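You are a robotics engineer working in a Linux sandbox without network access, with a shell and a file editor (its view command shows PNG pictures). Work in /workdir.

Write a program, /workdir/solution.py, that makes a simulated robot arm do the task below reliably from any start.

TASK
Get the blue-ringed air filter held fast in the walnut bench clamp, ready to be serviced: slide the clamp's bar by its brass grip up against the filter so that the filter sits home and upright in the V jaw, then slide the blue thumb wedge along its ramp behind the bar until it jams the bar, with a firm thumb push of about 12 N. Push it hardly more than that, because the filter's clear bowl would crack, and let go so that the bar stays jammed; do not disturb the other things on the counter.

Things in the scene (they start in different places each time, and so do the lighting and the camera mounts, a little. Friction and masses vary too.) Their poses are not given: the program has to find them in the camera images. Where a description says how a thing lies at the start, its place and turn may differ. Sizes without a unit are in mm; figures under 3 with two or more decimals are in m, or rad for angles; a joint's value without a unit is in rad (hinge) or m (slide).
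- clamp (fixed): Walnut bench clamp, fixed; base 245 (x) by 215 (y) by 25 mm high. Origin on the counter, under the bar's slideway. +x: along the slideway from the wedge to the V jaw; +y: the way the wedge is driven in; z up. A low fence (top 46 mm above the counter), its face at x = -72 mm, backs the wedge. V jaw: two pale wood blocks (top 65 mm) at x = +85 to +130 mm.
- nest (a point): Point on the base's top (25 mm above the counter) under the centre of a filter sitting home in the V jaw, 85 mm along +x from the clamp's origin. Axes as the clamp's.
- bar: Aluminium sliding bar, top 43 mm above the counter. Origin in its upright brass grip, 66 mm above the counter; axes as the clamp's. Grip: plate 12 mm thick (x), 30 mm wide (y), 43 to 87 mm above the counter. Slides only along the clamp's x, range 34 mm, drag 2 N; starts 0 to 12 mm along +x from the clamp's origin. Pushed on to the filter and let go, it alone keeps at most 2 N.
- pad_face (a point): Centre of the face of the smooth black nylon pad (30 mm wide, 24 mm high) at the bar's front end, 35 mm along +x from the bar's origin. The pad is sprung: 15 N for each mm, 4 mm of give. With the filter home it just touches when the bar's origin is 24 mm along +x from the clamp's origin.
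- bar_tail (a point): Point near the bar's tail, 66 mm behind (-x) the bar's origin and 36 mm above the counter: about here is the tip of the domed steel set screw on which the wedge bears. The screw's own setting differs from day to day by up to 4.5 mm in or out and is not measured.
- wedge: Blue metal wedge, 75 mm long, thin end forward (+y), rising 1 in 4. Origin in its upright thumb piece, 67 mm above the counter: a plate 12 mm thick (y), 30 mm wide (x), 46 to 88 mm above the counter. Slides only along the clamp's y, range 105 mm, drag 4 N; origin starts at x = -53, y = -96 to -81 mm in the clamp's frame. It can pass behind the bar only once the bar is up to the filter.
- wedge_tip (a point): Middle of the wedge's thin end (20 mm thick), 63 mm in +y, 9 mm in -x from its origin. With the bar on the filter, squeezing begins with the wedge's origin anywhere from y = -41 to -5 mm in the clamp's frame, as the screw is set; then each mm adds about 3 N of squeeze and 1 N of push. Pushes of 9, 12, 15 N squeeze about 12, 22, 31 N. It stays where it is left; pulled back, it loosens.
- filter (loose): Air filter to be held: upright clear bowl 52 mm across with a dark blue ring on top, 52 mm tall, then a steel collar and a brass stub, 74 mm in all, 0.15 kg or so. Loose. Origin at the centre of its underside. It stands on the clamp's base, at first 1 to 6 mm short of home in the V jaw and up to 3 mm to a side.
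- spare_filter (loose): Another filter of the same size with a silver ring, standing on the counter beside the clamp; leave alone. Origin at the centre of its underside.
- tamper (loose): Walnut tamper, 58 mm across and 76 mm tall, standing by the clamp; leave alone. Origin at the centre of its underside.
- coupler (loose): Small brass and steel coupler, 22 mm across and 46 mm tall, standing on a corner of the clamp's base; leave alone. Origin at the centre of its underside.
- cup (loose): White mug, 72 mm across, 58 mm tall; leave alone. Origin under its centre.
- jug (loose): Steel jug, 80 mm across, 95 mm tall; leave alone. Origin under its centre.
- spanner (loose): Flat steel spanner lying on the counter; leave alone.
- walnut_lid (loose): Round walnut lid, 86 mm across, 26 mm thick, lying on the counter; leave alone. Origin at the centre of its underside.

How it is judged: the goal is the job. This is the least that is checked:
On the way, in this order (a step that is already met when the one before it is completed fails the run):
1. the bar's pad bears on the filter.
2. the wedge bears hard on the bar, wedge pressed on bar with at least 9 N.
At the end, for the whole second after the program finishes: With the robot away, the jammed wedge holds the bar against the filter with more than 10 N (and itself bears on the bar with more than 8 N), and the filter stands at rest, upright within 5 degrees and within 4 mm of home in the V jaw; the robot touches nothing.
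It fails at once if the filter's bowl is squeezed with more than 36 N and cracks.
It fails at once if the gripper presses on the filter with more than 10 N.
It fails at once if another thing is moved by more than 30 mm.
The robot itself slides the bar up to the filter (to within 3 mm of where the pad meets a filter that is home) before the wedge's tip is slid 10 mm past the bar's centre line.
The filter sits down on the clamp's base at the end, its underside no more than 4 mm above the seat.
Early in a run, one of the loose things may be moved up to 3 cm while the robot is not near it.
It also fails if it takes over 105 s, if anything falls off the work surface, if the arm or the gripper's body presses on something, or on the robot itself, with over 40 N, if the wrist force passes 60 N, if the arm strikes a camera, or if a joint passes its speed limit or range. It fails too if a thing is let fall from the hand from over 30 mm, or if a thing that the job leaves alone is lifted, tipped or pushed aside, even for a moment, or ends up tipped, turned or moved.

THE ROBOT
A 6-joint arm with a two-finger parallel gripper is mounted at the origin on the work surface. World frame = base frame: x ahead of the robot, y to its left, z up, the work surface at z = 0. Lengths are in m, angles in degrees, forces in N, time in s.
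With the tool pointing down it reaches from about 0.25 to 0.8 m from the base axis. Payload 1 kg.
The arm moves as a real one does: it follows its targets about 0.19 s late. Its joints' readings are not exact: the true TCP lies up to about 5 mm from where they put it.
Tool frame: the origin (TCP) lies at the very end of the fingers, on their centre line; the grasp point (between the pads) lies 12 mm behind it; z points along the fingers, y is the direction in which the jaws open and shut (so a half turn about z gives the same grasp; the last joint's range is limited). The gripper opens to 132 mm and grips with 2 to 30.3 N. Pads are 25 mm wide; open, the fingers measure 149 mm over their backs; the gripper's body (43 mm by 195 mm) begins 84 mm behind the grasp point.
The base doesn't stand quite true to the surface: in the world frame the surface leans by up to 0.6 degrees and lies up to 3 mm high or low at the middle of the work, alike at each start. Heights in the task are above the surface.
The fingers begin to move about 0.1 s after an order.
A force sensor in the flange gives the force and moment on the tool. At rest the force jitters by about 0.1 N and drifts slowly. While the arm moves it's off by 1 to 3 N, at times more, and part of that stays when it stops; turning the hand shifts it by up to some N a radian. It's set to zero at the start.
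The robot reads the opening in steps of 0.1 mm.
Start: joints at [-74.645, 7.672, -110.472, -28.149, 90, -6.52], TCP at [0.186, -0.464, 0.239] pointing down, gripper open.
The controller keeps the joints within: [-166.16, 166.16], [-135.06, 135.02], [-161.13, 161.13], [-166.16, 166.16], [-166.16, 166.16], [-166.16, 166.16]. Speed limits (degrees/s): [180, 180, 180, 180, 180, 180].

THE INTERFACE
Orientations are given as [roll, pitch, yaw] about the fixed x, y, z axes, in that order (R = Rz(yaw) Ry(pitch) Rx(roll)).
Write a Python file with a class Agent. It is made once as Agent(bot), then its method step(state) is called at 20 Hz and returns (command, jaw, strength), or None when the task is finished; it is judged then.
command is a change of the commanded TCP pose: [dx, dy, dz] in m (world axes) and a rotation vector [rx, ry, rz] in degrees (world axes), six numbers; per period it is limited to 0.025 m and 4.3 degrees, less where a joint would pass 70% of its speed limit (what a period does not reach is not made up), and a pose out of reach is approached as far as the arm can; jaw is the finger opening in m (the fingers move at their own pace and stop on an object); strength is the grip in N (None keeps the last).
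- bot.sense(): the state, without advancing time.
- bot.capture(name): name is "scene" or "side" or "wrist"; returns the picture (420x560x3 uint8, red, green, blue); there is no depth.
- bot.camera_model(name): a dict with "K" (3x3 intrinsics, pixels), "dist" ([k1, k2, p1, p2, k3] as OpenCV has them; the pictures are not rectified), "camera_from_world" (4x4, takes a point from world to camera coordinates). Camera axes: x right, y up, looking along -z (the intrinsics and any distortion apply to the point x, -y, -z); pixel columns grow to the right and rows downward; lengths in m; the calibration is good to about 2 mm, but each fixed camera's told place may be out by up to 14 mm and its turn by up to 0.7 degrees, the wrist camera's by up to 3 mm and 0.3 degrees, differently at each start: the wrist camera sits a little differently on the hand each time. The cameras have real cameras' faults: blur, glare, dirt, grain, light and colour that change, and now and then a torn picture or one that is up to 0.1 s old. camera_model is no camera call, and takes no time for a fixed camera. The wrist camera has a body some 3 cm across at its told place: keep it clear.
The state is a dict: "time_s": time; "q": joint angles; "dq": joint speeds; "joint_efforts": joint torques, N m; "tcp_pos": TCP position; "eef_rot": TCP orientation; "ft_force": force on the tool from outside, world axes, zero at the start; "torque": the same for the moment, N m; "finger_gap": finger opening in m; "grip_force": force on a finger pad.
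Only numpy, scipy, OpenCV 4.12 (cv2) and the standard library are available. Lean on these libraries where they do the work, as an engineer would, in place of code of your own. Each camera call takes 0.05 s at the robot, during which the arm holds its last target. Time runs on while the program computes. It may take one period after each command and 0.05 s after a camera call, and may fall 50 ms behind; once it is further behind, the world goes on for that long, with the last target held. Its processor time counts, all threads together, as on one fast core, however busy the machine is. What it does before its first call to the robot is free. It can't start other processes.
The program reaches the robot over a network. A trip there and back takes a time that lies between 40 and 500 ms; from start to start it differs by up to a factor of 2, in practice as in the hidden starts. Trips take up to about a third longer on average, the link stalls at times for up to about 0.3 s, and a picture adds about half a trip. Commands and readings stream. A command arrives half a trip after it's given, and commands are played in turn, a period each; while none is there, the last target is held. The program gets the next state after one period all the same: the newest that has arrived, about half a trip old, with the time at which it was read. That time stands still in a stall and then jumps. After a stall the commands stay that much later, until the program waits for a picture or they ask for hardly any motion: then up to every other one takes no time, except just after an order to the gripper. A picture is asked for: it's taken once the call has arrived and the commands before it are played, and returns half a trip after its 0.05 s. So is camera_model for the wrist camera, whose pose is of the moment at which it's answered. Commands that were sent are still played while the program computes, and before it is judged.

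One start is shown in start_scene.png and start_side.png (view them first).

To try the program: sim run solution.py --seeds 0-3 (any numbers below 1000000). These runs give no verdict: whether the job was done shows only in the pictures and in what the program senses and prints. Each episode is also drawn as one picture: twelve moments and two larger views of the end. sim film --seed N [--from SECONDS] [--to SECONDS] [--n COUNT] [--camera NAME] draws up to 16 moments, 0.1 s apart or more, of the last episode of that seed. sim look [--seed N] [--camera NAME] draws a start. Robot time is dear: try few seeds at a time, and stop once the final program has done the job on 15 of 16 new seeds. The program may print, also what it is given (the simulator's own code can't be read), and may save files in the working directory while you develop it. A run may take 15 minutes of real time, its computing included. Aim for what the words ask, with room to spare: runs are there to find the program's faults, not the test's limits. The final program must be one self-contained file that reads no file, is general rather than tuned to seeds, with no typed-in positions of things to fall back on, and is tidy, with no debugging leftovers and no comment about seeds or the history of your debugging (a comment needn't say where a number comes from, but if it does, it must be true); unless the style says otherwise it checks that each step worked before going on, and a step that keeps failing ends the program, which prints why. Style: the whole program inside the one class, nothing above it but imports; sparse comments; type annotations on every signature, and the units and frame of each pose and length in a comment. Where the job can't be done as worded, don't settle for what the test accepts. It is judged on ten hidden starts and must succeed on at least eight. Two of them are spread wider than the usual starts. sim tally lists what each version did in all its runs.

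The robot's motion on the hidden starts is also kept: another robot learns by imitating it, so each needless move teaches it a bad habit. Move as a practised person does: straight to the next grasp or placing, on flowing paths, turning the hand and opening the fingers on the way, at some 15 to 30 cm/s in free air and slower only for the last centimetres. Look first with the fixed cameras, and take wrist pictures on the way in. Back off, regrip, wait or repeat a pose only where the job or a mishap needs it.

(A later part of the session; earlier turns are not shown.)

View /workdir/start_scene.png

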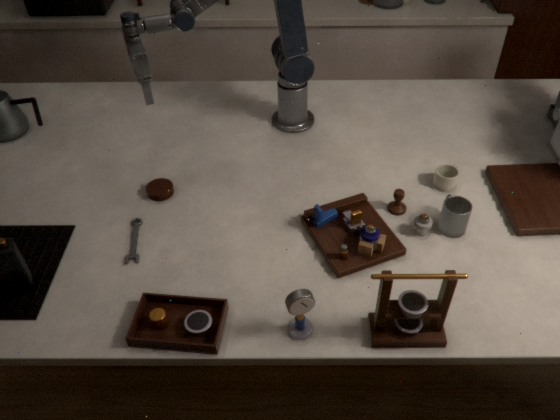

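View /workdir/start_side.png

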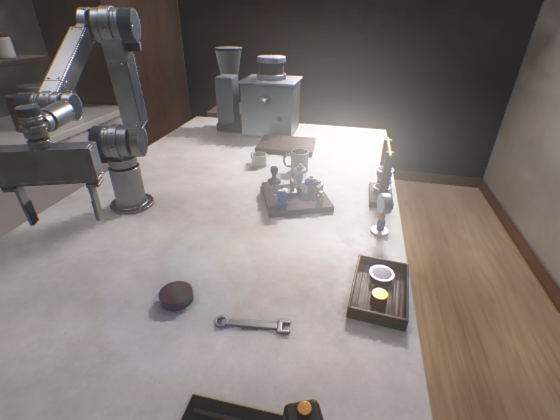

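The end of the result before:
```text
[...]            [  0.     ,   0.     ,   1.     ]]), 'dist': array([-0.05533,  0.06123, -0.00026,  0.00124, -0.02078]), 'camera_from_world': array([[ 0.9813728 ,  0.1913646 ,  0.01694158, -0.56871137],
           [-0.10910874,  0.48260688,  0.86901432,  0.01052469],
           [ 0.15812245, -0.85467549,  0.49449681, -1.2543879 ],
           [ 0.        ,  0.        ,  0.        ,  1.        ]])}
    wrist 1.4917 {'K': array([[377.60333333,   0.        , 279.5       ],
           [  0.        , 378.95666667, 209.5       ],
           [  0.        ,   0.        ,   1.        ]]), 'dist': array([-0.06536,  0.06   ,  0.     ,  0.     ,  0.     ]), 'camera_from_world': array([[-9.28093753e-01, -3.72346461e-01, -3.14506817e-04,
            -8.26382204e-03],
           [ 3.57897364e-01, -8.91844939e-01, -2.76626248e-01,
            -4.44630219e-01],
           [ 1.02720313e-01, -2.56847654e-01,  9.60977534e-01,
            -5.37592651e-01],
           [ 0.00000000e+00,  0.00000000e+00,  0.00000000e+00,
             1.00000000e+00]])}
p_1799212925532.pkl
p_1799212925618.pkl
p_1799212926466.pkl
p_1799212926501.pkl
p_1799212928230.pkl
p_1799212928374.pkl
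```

```bash
cd /workdir; time (for s in $(seq 10 33); do f=$(sim look --seed $s --camera scene | awk '{print $2}'); cp $f data/scene_$s.png; done); python3 -c "
import cv2,numpy as np,pickle,glob
ims=[cv2.imread('data/scene_%d.png'%s)[130:350,130:520] for s in range(10,34)]
cv2.imwrite('/tmp/z.png',cv2.vconcat([cv2.hconcat(ims[i:i+4]) for i in range(0,24,4)]))
from scipy.spatial.transform import Rotation as R
for f in sorted(glob.glob('data/p_*')):
  d=pickle.load(open(f,'rb'));st=d['st']
  T=np.eye(4);T[:3,:3]=R.from_euler('xyz',st['eef_rot'],degrees=True).as_matrix();T[:3,3]=st['tcp_pos']
  print(np.linalg.inv(d['scene'][1]['camera_from_world'])[:3,3],np.linalg.inv(d['side'][1]['camera_from_world'])[:3,3])
print((np.linalg.inv(T)@np.linalg.inv(d['wrist'][1]['camera_from_world'])).round(4))
"
```

View /tmp/z.png

```text
[1.68811457 0.02856736 1.13884762] [ 0.77624966 -0.97754761  0.6550011 ]
[ 1.67781488 -0.00308534  1.11485524] [ 0.77794765 -0.98638106  0.63183231]
[1.6899267  0.01493127 1.14070073] [ 0.75761309 -0.96834266  0.62077959]
[1.67119381 0.01593965 1.16086172] [ 0.77828037 -0.99986098  0.61643948]
[1.68659149 0.037582   1.14718912] [ 0.79309318 -1.01629533  0.64668575]
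[1.68148184 0.00881153 1.14348046] [ 0.75649343 -0.99048734  0.64154116]
[[-3.000e-04  9.614e-01  2.753e-01  7.600e-02]
 [ 1.000e+00  2.000e-04  2.000e-04  8.500e-03]
 [ 2.000e-04  2.753e-01 -9.614e-01 -1.557e-01]
 [ 0.000e+00  0.000e+00  0.000e+00  1.000e+00]]

real	0m36.016s
user	0m0.611s
sys	0m0.112s
```

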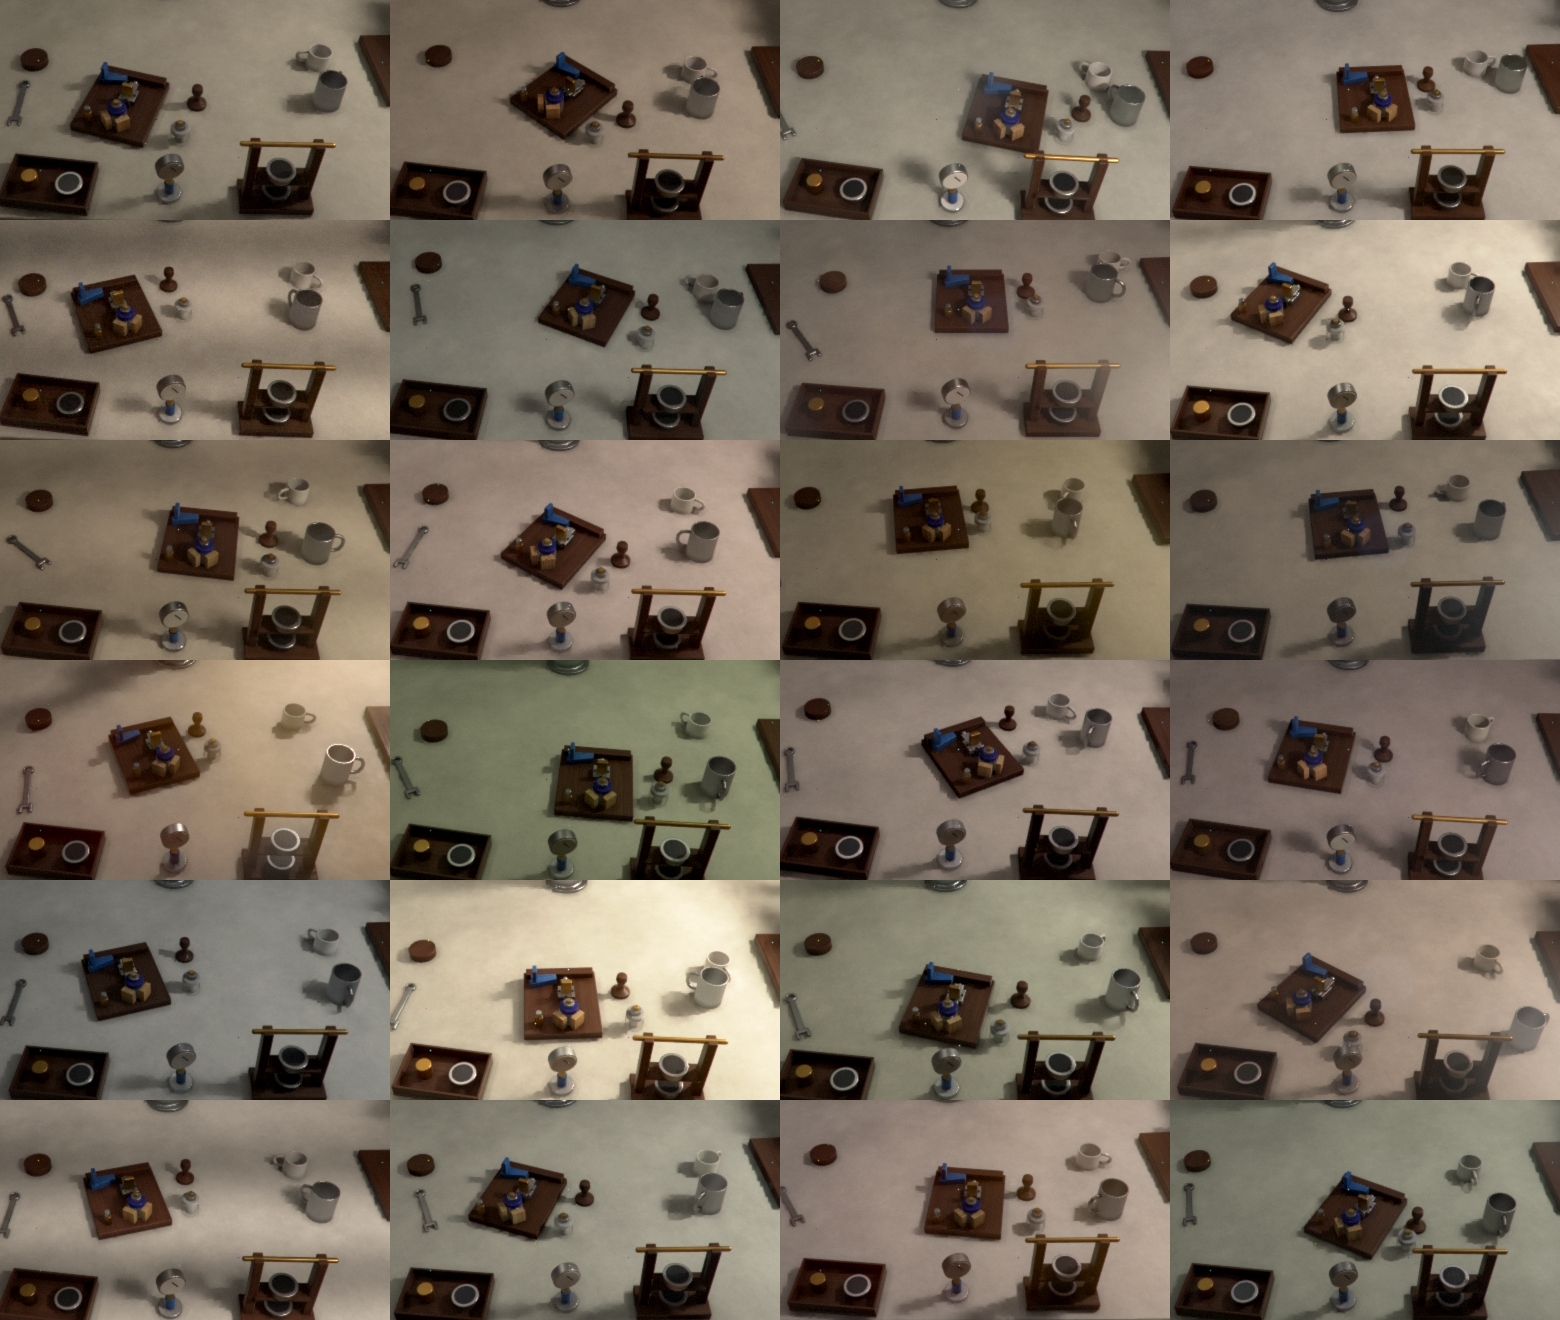

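```bash
cd /workdir; cat > /tmp/a.py <<'E'
import cv2,numpy as np
out=[]
for s in range(10,34):
    im=cv2.imread('data/scene_%d.png'%s)[:,:,::-1].astype(np.float32)
    sm=cv2.resize(im,None,fx=.25,fy=.25,interpolation=cv2.INTER_AREA).astype(np.uint8)
    bg=cv2.resize(cv2.medianBlur(cv2.dilate(sm,np.ones((5,5))),41),(560,420)).astype(np.float32)
    n=cv2.GaussianBlur(im,(0,0),.8)/(bg+1)
    blue=(n[...,2]-n[...,0])/(n[...,2]+n[...,0]+.1)
    v=np.dstack([np.clip(blue*500,0,255),np.clip(n.mean(2)*200,0,255),np.clip(-blue*500,0,255)]).astype(np.uint8)
    out.append(v[130:350,130:520])
cv2.imwrite('/tmp/z.png',cv2.vconcat([cv2.hconcat(out[i:i+4]) for i in range(0,24,4)]))
E
python3 /tmp/a.py
```

View /tmp/z.png

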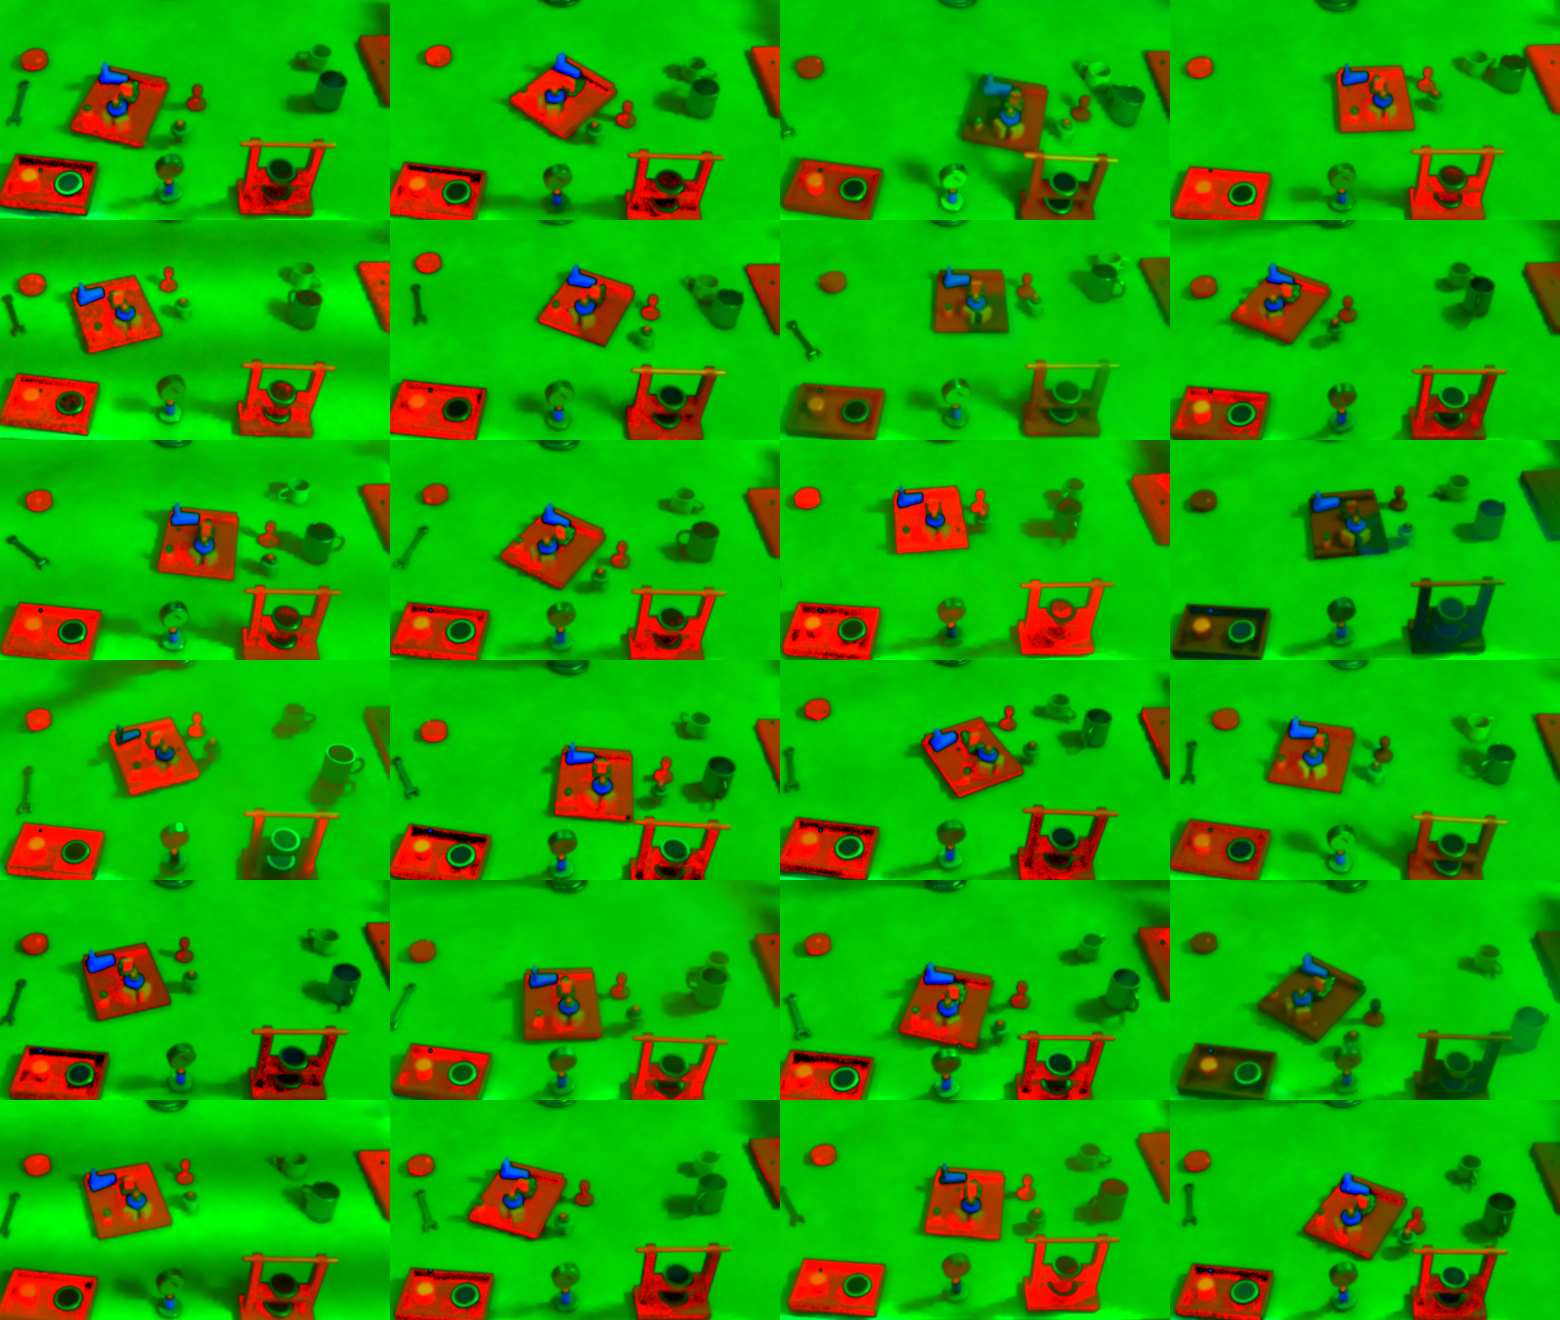

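```bash
cd /workdir; cat > probe2.py <<'E'
import numpy as np, pickle, time, cv2
from scipy.spatial.transform import Rotation as R
def back(m,px,z):
    n=cv2.undistortPoints(np.array(px,float).reshape(-1,1,2),m['K'],m['dist']).reshape(-1,2)
    T=np.linalg.inv(m['camera_from_world']); d=np.c_[n[:,0],-n[:,1],-np.ones(len(n))]@T[:3,:3].T
    return T[:3,3]+d*((z-T[2,3])/d[:,2])[:,None]
def coarse(im,m):
    n=cv2.GaussianBlur(im.astype(np.float32),(0,0),.8)/np.median(im[100:340].reshape(-1,3),0)
    b=((n[...,2]-n[...,0])/(n[...,2]+n[...,0]+.1)>.12).astype(np.uint8)
    k,l,s,c=cv2.connectedComponentsWithStats(b)
    ids=[i for i in range(1,k) if s[i,4]>40 and 150<c[i,0]<480 and 150<c[i,1]<290]
    ids=sorted(ids,key=lambda i:-s[i,4])[:2]; ids.sort(key=lambda i:c[i,1])
    w=back(m,c[ids[0]],.048)[0]; r=back(m,c[ids[1]],.072)[0]
    yaw=np.arctan2(*(r-w)[1::-1])-np.arctan2(.066,.143)
    return r[:2]-.085*np.array([np.cos(yaw),np.sin(yaw)]),np.degrees(yaw)
class Agent:
    def __init__(s,bot):
        s.bot=bot; s.log=[]; s.pics=[]; s.g=s.run(); s.st=bot.sense()
        s.p=s.st['tcp_pos'].copy(); s.r=R.from_euler('xyz',s.st['eef_rot'],degrees=True); s.jaw=0.
    def move(s,p,yaw,v=.25):
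        r1=R.from_euler('xyz',[180,0,yaw],degrees=True); rv=(r1*s.r.inv()).as_rotvec(degrees=True); d=p-s.p
        n=int(max(np.linalg.norm(d)/v*1.5,np.linalg.norm(rv)/60*1.5,.3)*20); u=np.linspace(0,1,n+1); u=np.diff(3*u*u-2*u**3)
        for a in u: yield np.r_[d*a,rv*a]
        s.p=p.copy(); s.r=r1
    def wait(s,n):
        for _ in range(n): yield np.zeros(6)
    def pic(s,n):
        s.pics.append((n,s.bot.capture(n),s.bot.camera_model(n),s.bot.sense()))
    def run(s):
        s.pic('scene'); s.pic('side'); o,yaw=coarse(*s.pics[0][1:3]); print(o,yaw)
        Rz=R.from_euler('z',yaw,degrees=True); W=lambda x,y,z: np.r_[o,0]+Rz.apply([x,y,z])
        for p,a in [((0,0,.22),-90),((-.03,0,.14),-90),((-.03,0,.14),0),((0.02,0,.22),0),((0.08,-.08,.14),0)]:
            yield from s.move(W(*p),yaw+a); yield from s.wait(12); s.pic('wrist')
        s.pic('side')
        for v in (.004,.015):
            yield from s.move(s.p+Rz.apply([0,v*2,0]),yaw,v); yield from s.wait(15)
        pickle.dump(dict(pics=s.pics,log=s.log,o=o,yaw=yaw),open('/workdir/data/q_%.3f.pkl'%(o[1]),'wb'))
    def step(s,st):
        s.st=st; c=next(s.g,None); s.log.append((st,s.p.copy(),c))
        return None if c is None else (c,s.jaw,30)
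E
sim run probe2.py --seeds 0-2; ls data/q*; python3 -c "
import pickle,glob,cv2
rows=[]
for f in sorted(glob.glob('data/q_*')):
  d=pickle.load(open(f,'rb'));rows.append(cv2.vconcat([p[1][:,:,::-1] for p in d['pics'][2:6]]))
cv2.imwrite('/tmp/z.png',cv2.hconcat(rows))"
```

View /tmp/z.png

```text
seed 0: ran (24.17 s)
  peaks (forces smoothed over 0.04 s; joint_speed as a share of its limit): {'wrist_N': 1.2, 'joint_speed': 0.33}
  printed:
    [0.54882119 0.03470935] -26.69733031007675
seed 1: ran (24.92 s)
  peaks (forces smoothed over 0.04 s; joint_speed as a share of its limit): {'wrist_N': 0.97, 'joint_speed': 0.33}
  printed:
    [0.55409075 0.20665729] 34.68170423147275
seed 2: ran (22.92 s)
  peaks (forces smoothed over 0.04 s; joint_speed as a share of its limit): {'wrist_N': 1.1, 'joint_speed': 0.33}
  printed:
    [ 0.6182765  -0.08100242] -20.154363916199156
seed 0 drawn, picture: /workdir/pics/film_9_0.png
seed 1 drawn, picture: /workdir/pics/film_9_1.png
seed 2 drawn, picture: /workdir/pics/film_9_2.png
3 run
data/q_-0.081.pkl
data/q_0.035.pkl
data/q_0.207.pkl
```

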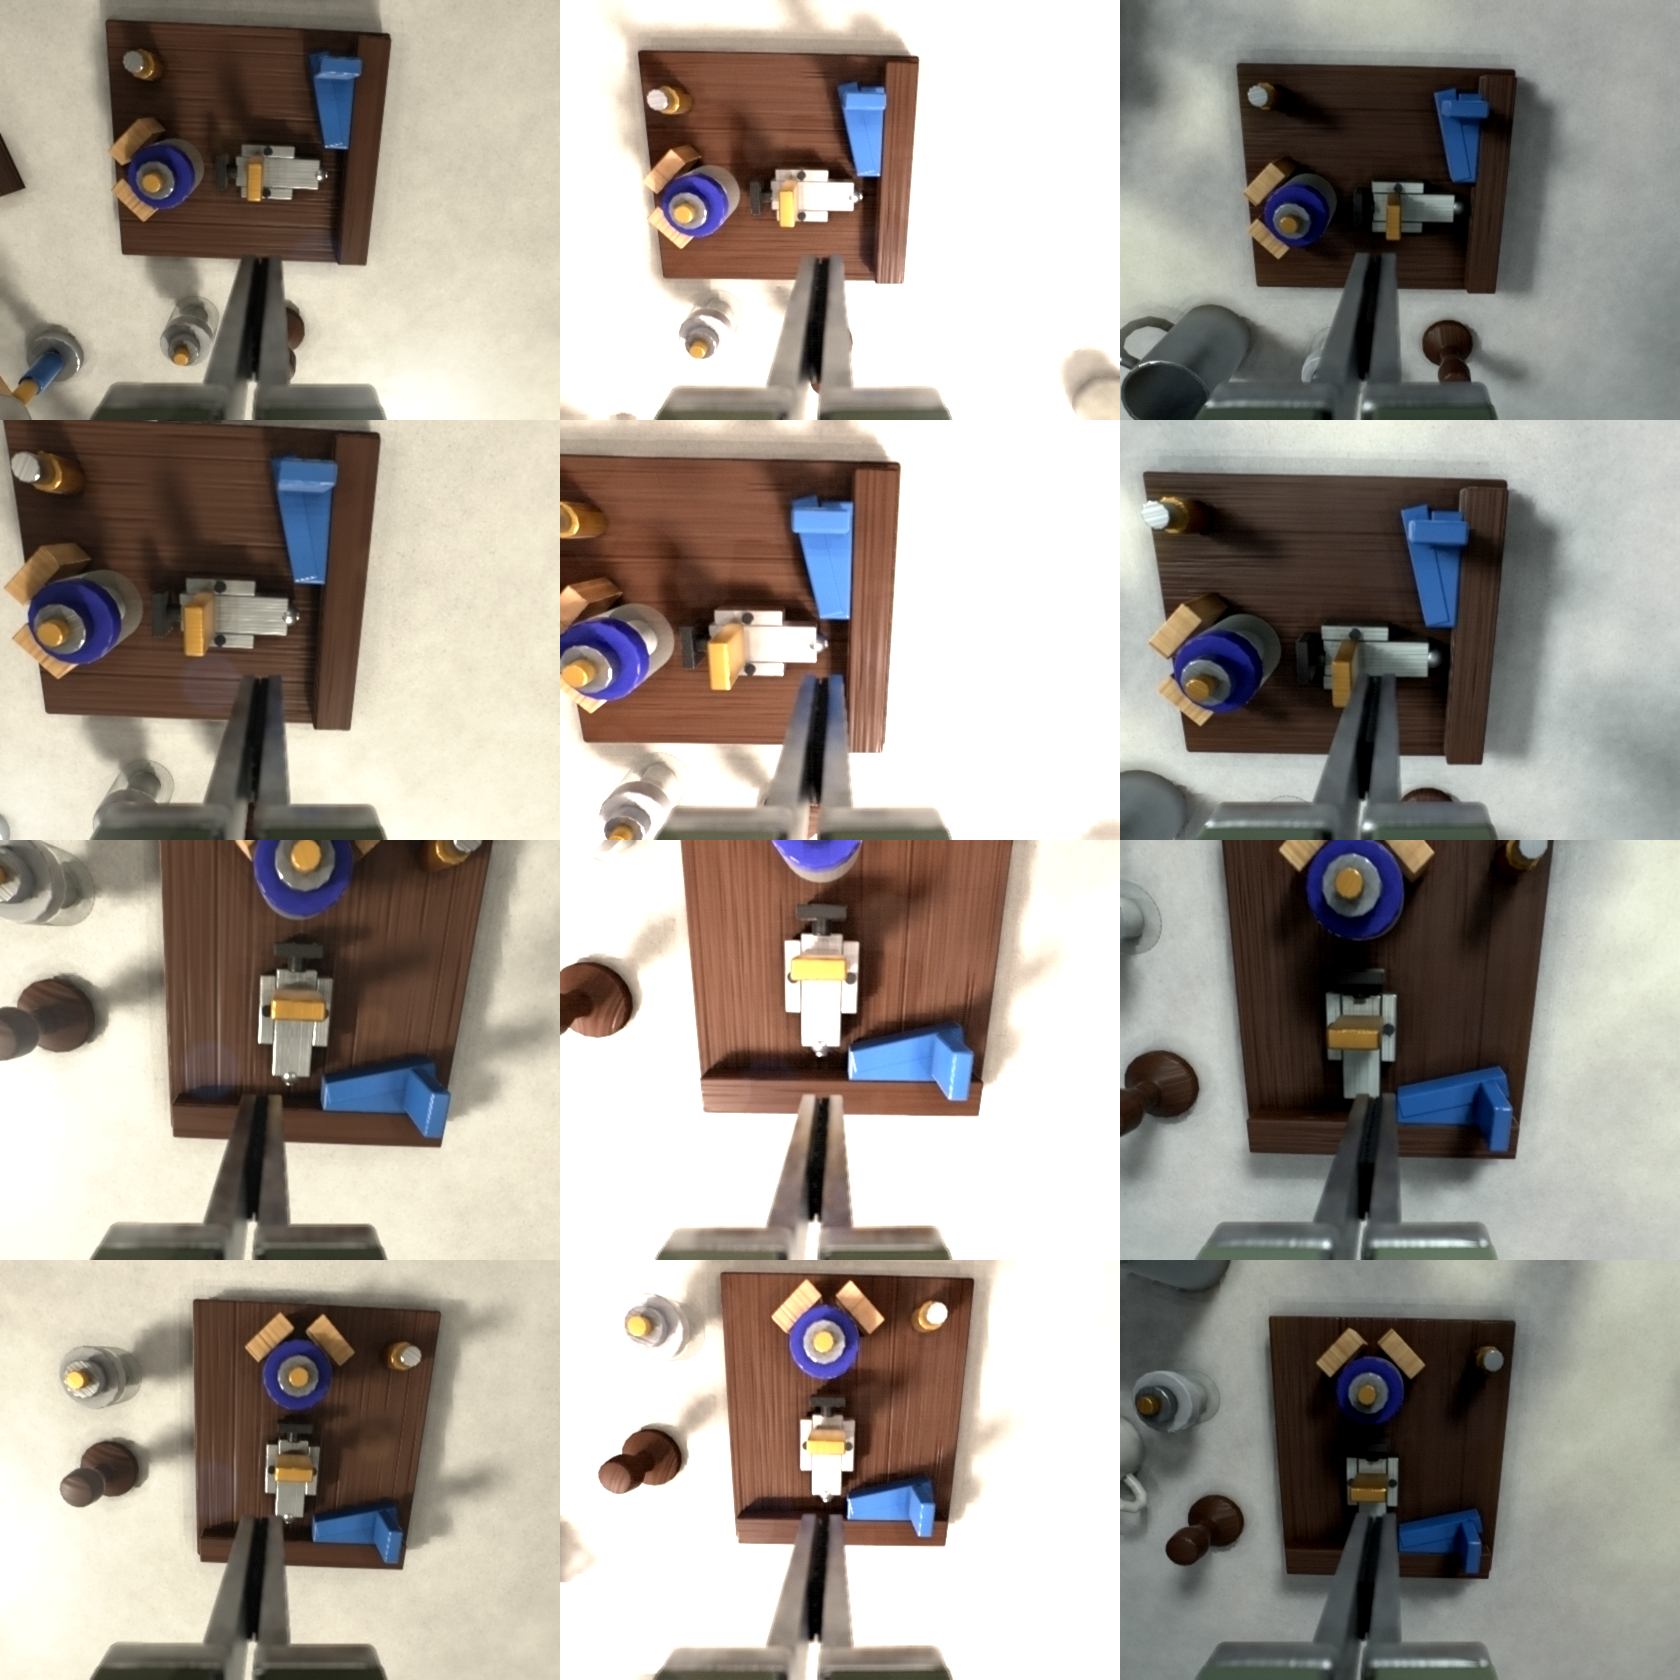

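```bash
cd /workdir; cat > /tmp/o.py <<'E'
import pickle,glob,cv2,numpy as np,sys
from scipy.spatial.transform import Rotation as R
def proj(m,P):
    T=m['camera_from_world'];c=(P@T[:3,:3].T+T[:3,3])*[1,-1,-1]
    return cv2.projectPoints(c,np.zeros(3),np.zeros(3),m['K'],m['dist'])[0].reshape(-1,2)
d=pickle.load(open('data/q_0.035.pkl','rb'))
o,yaw=d['o'],d['yaw']
out=[]
for k in (2,5):
  row=[]
  for z in (.025,.087):
    xs=np.arange(-120,180,1/3)/1e3;ys=np.arange(110,-160,-1/3)/1e3
    X,Y=np.meshgrid(xs,ys);P=R.from_euler('z',yaw,degrees=True).apply(np.c_[X.ravel(),Y.ravel(),np.full(X.size,z)])+np.r_[o,0]
    uv=proj(d['pics'][k][2],P).reshape(*X.shape,2).astype(np.float32)
    im=cv2.remap(d['pics'][k][1][:,:,::-1].copy(),uv,None,cv2.INTER_CUBIC)
    row.append(im)
  out.append(cv2.hconcat(row))
cv2.imwrite('/tmp/z.png',cv2.vconcat(out))
E
python3 /tmp/o.py; python3 -c "import matplotlib" ; cat > /tmp/f.py <<'E'
import pickle,numpy as np
d=pickle.load(open('/workdir/data/q_0.035.pkl','rb'))
np.set_printoptions(precision=2,suppress=True,linewidth=200)
L=d['log']
for i,(st,p,c) in enumerate(L):
    if i%4==0: print(i,'%.2f'%st['time_s'],(st['tcp_pos']*1e3).round(1),st['ft_force'],st['finger_gap'],'%.1f'%(np.linalg.norm(c[:3])*2e4 if c is not None else 0))
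E
python3 /tmp/f.py
```

View /tmp/z.png

View /workdir/pics/film_9_0.png

```text
0 0.00 [ 186.2 -463.8  238. ] [0. 0. 0.] 0.131824 6.7
4 0.89 [ 186.2 -463.8  238.1] [ 0.23 -0.15  0.2 ] 0.131824 57.1
8 1.08 [ 186.2 -463.8  238.1] [ 0.07 -0.16 -0.12] 0.12656 101.7
12 1.27 [ 188.  -462.7  239. ] [-0.08 -0.24 -0.24] 0.085792 140.4
16 1.48 [ 196.9 -449.8  238.2] [-0.15 -0.21  0.08] 0.033376 173.2
20 1.68 [ 208.2 -434.4  237.7] [-0.27 -0.26 -0.24] 0.00112 200.3
24 1.88 [ 224.4 -412.2  236.9] [ 0.89 -0.69 -0.31] 0.000448 221.5
28 2.08 [ 244.9 -384.3  236. ] [ 0.76 -0.92  0.03] 0.000448 236.8
32 2.27 [ 266.5 -354.8  234.9] [ 1.19 -0.6   0.46] 0.000448 246.3
36 2.50 [ 296.9 -313.2  233.5] [ 1.77 -1.15 -0.16] 0.000448 249.9
40 2.68 [ 322.5 -278.2  232.2] [ 2.49 -1.51 -0.7 ] 0.000448 247.8
44 2.90 [ 353.7 -235.2  231.4] [ 4.01 -2.32  0.17] 0.000448 239.7
48 3.08 [ 378.5 -196.9  229.3] [ 4.21 -1.26  0.03] 0.000448 225.8
52 3.30 [ 409.7 -154.   227.9] [ 4.55 -2.77 -0.6 ] 0.000448 206.1
56 3.49 [ 436.2 -117.4  226.7] [ 4.91 -2.32 -0.54] 0.000448 180.6
60 3.67 [460.2 -84.3 225.6] [ 4.77 -3.26 -0.35] 0.000448 149.1
64 3.89 [486.7 -48.7 224.9] [ 6.01 -3.57 -0.79] 0.000448 111.9
68 4.07 [505.2 -23.3 224.2] [ 6.04 -4.2   0.82] 0.000448 68.8
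72 4.29 [524.6   3.6 223.3] [ 5.97 -4.26 -0.33] 0.000448 19.8
76 4.47 [535.8  19.3 222.7] [ 6.33 -4.22 -0.62] 0.000448 0.0
80 4.69 [545.7  30.9 221.3] [ 6.31 -4.98 -0.06] 0.000448 0.0
84 4.89 [548.2  33.9 220.6] [ 6.61 -4.87 -0.57] 0.000448 0.0
88 5.78 [548.9  34.5 220.5] [ 6.45 -5.02  0.13] 0.000448 191.4
92 5.98 [548.9  34.5 220.5] [ 6.06 -5.04 -0.22] 0.000448 232.4
96 6.17 [548.6  36.  213.9] [ 6.82 -5.01  1.61] 0.000448 0.0
100 6.38 [536.6  41.8 178.5] [ 7.34 -4.72 -0.4 ] 0.000448 0.0
104 6.58 [525.2  46.8 147.8] [ 6.22 -4.7  -0.8 ] 0.000448 0.0
108 6.77 [523.5  47.8 142.7] [ 6.74 -4.82 -0.06] 0.000448 0.0
112 7.65 [522.1  48.  140.5] [ 6.95 -4.77  0.12] 0.000448 0.0
116 7.84 [522.1  48.  140.5] [ 7.08 -4.63 -0.  ] 0.000448 0.0
120 8.07 [522.1  48.  140.5] [ 6.59 -4.16  0.14] 0.000448 0.0
124 8.26 [522.1  48.  140.5] [ 6.78 -3.89  0.21] 0.000448 0.0
128 8.46 [522.1  48.  140.5] [ 5.3  -2.56  0.25] 0.000448 0.0
132 8.64 [522.1  48.  140.5] [ 3.78 -2.31  0.04] 0.000448 0.0
136 8.85 [522.1  48.  140.4] [ 1.96 -0.41 -0.3 ] 0.000448 0.0
140 9.03 [522.1  48.  140.4] [ 0.37 -0.36  0.48] 0.000448 0.0
144 9.26 [522.1  48.  140.4] [-2.02  0.11  0.43] 0.000448 0.0
148 9.44 [522.1  48.  140.4] [-4.07  0.32  0.98] 0.000448 0.0
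152 9.64 [522.   48.  140.4] [-4.49 -1.11  0.36] 0.000448 0.0
156 9.87 [522.   48.  140.4] [-6.57 -0.94 -0.1 ] 0.000448 0.0
160 10.07 [522.   48.  140.3] [-6.92 -1.25  0.26] 0.000448 0.0
164 10.26 [522.   48.  140.3] [-7.16 -1.04  0.22] 0.000448 43.9
168 11.12 [522.   48.  140.3] [-7.13 -1.25  0.24] 0.000448 248.1
172 11.32 [521.6  48.  140. ] [-7.43 -1.56  0.06] 0.000448 180.0
176 11.53 [531.6  44.6 157.2] [-7.78 -1.17 -1.16] 0.000448 0.0
180 11.69 [549.1  36.6 186.8] [-7.62 -1.92  0.6 ] 0.000448 0.0
184 11.92 [564.   29.1 213.2] [-6.48 -1.25  0.14] 0.000448 0.0
188 12.80 [566.7  25.5 220.4] [-7.26 -0.63 -0.21] 0.000448 91.8
192 12.99 [566.7  25.5 220.5] [-7.12 -0.93 -0.01] 0.000448 237.5
196 13.20 [567.4  23.2 220.8] [-7.6  -0.41  0.01] 0.000448 237.5
200 13.39 [573.    3.7 207.6] [-6.58 -0.72  0.52] 0.000448 91.8
204 13.60 [578.5 -32.8 175.7] [-7.38 -0.88 -0.53] 0.000448 0.0
208 13.80 [582.6 -62.7 150.1] [-7.53 -2.16  0.28] 0.000448 0.0
212 14.00 [583.7 -71.5 141.6] [-7.14 -0.69  0.27] 0.000448 0.0
216 15.32 [584.4 -72.9 140.5] [-7.24 -0.96 -0.04] 0.000448 0.7
220 15.51 [584.4 -72.9 140.4] [-7.32 -1.15 -0.16] 0.000448 1.6
224 15.72 [584.4 -72.9 140.4] [-7.16 -0.95 -0.04] 0.000448 2.4
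228 15.92 [584.6 -73.  140.7] [-7.37 -1.04 -0.05] 0.000448 3.0
232 16.12 [584.7 -73.  140.6] [-7.05 -0.81 -0.33] 0.000448 3.5
236 16.31 [584.8 -73.  140.5] [-7.45 -1.33  0.06] 0.000448 3.8
240 16.52 [585.2 -73.1 140.6] [-7.37 -0.67  0.15] 0.000448 4.0
244 16.73 [585.6 -72.  140.7] [-7.31 -0.76 -0.43] 0.000448 4.1
248 16.91 [586.1 -70.6 140.7] [-6.85 -1.43  0.01] 0.000448 4.0
252 17.13 [586.3 -69.5 140.6] [-7.19 -1.38  0.17] 0.000448 3.7
256 17.32 [586.6 -68.7 140.5] [-7.35 -1.52 -0.54] 0.000448 3.3
260 17.51 [586.9 -68.1 140.5] [-7.28 -2.12 -0.28] 0.000448 2.7
264 17.73 [587.2 -67.4 140.5] [-7.79 -1.42 -0.61] 0.000448 2.0
268 17.92 [587.5 -66.8 140.5] [-7.5  -1.39 -0.19] 0.000448 1.1
272 18.12 [587.7 -66.4 140.5] [-7.07 -1.3  -0.14] 0.000448 0.1
276 18.28 [587.9 -66.1 140.5] [-7.   -1.45 -0.48] 0.000448 0.0
280 18.52 [588.  -65.8 140.5] [-7.19 -1.69 -0.08] 0.000448 0.0
284 18.73 [588.  -65.8 140.5] [-7.1  -1.23  0.07] 0.000448 0.0
288 18.93 [588.  -65.8 140.5] [-7.49 -1.63 -0.1 ] 0.000448 0.5
292 19.12 [588.  -65.8 140.5] [-7.13 -1.87 -0.04] 0.000448 4.3
296 19.31 [588.  -65.8 140.5] [-7.16 -1.66 -0.17] 0.000448 7.5
300 19.52 [588.  -65.6 140.5] [-7.   -1.98 -0.28] 0.000448 10.2
304 19.73 [588.6 -64.6 140.5] [-7.22 -1.42  0.12] 0.000448 12.3
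308 19.92 [589.2 -63.3 140.4] [-7.15 -1.61 -0.03] 0.000448 13.8
312 20.11 [590.1 -61.6 140.5] [-6.89 -1.67 -0.  ] 0.000448 14.8
316 20.32 [591.3 -59.2 140.5] [-7.03 -1.41 -0.18] 0.000448 15.2
320 20.52 [592.5 -56.9 140.5] [-7.35 -1.66 -0.07] 0.000448 15.1
324 20.73 [593.9 -54.1 140.5] [-7.48 -1.18 -0.35] 0.000448 14.4
328 20.91 [595.1 -51.7 140.5] [-7.42 -1.45 -0.39] 0.000448 13.1
332 21.10 [596.4 -49.1 140.5] [-7.37 -1.33  0.2 ] 0.000448 11.3
336 21.33 [597.9 -46.1 140.5] [-6.9  -1.36 -0.02] 0.000448 8.9
340 21.52 [599.  -43.9 140.5] [-7.33 -0.9  -0.28] 0.000448 6.0
344 21.69 [599.8 -42.3 140.5] [-7.41 -1.27 -0.04] 0.000448 2.5
348 21.93 [600.7 -40.4 140.5] [-7.3  -1.27  0.13] 0.000448 0.0
352 22.12 [601.2 -39.5 140.5] [-7.42 -1.49  0.01] 0.000448 0.0
356 22.15 [601.3 -39.4 140.5] [-7.67 -1.18 -0.26] 0.000448 0.0
360 22.53 [601.5 -39.  140.5] [-7.18 -1.29 -0.15] 0.000448 0.0
Traceback (most recent call last):
  File "<string>", line 1, in <module>
    import matplotlib
ModuleNotFoundError: No module named 'matplotlib'
```

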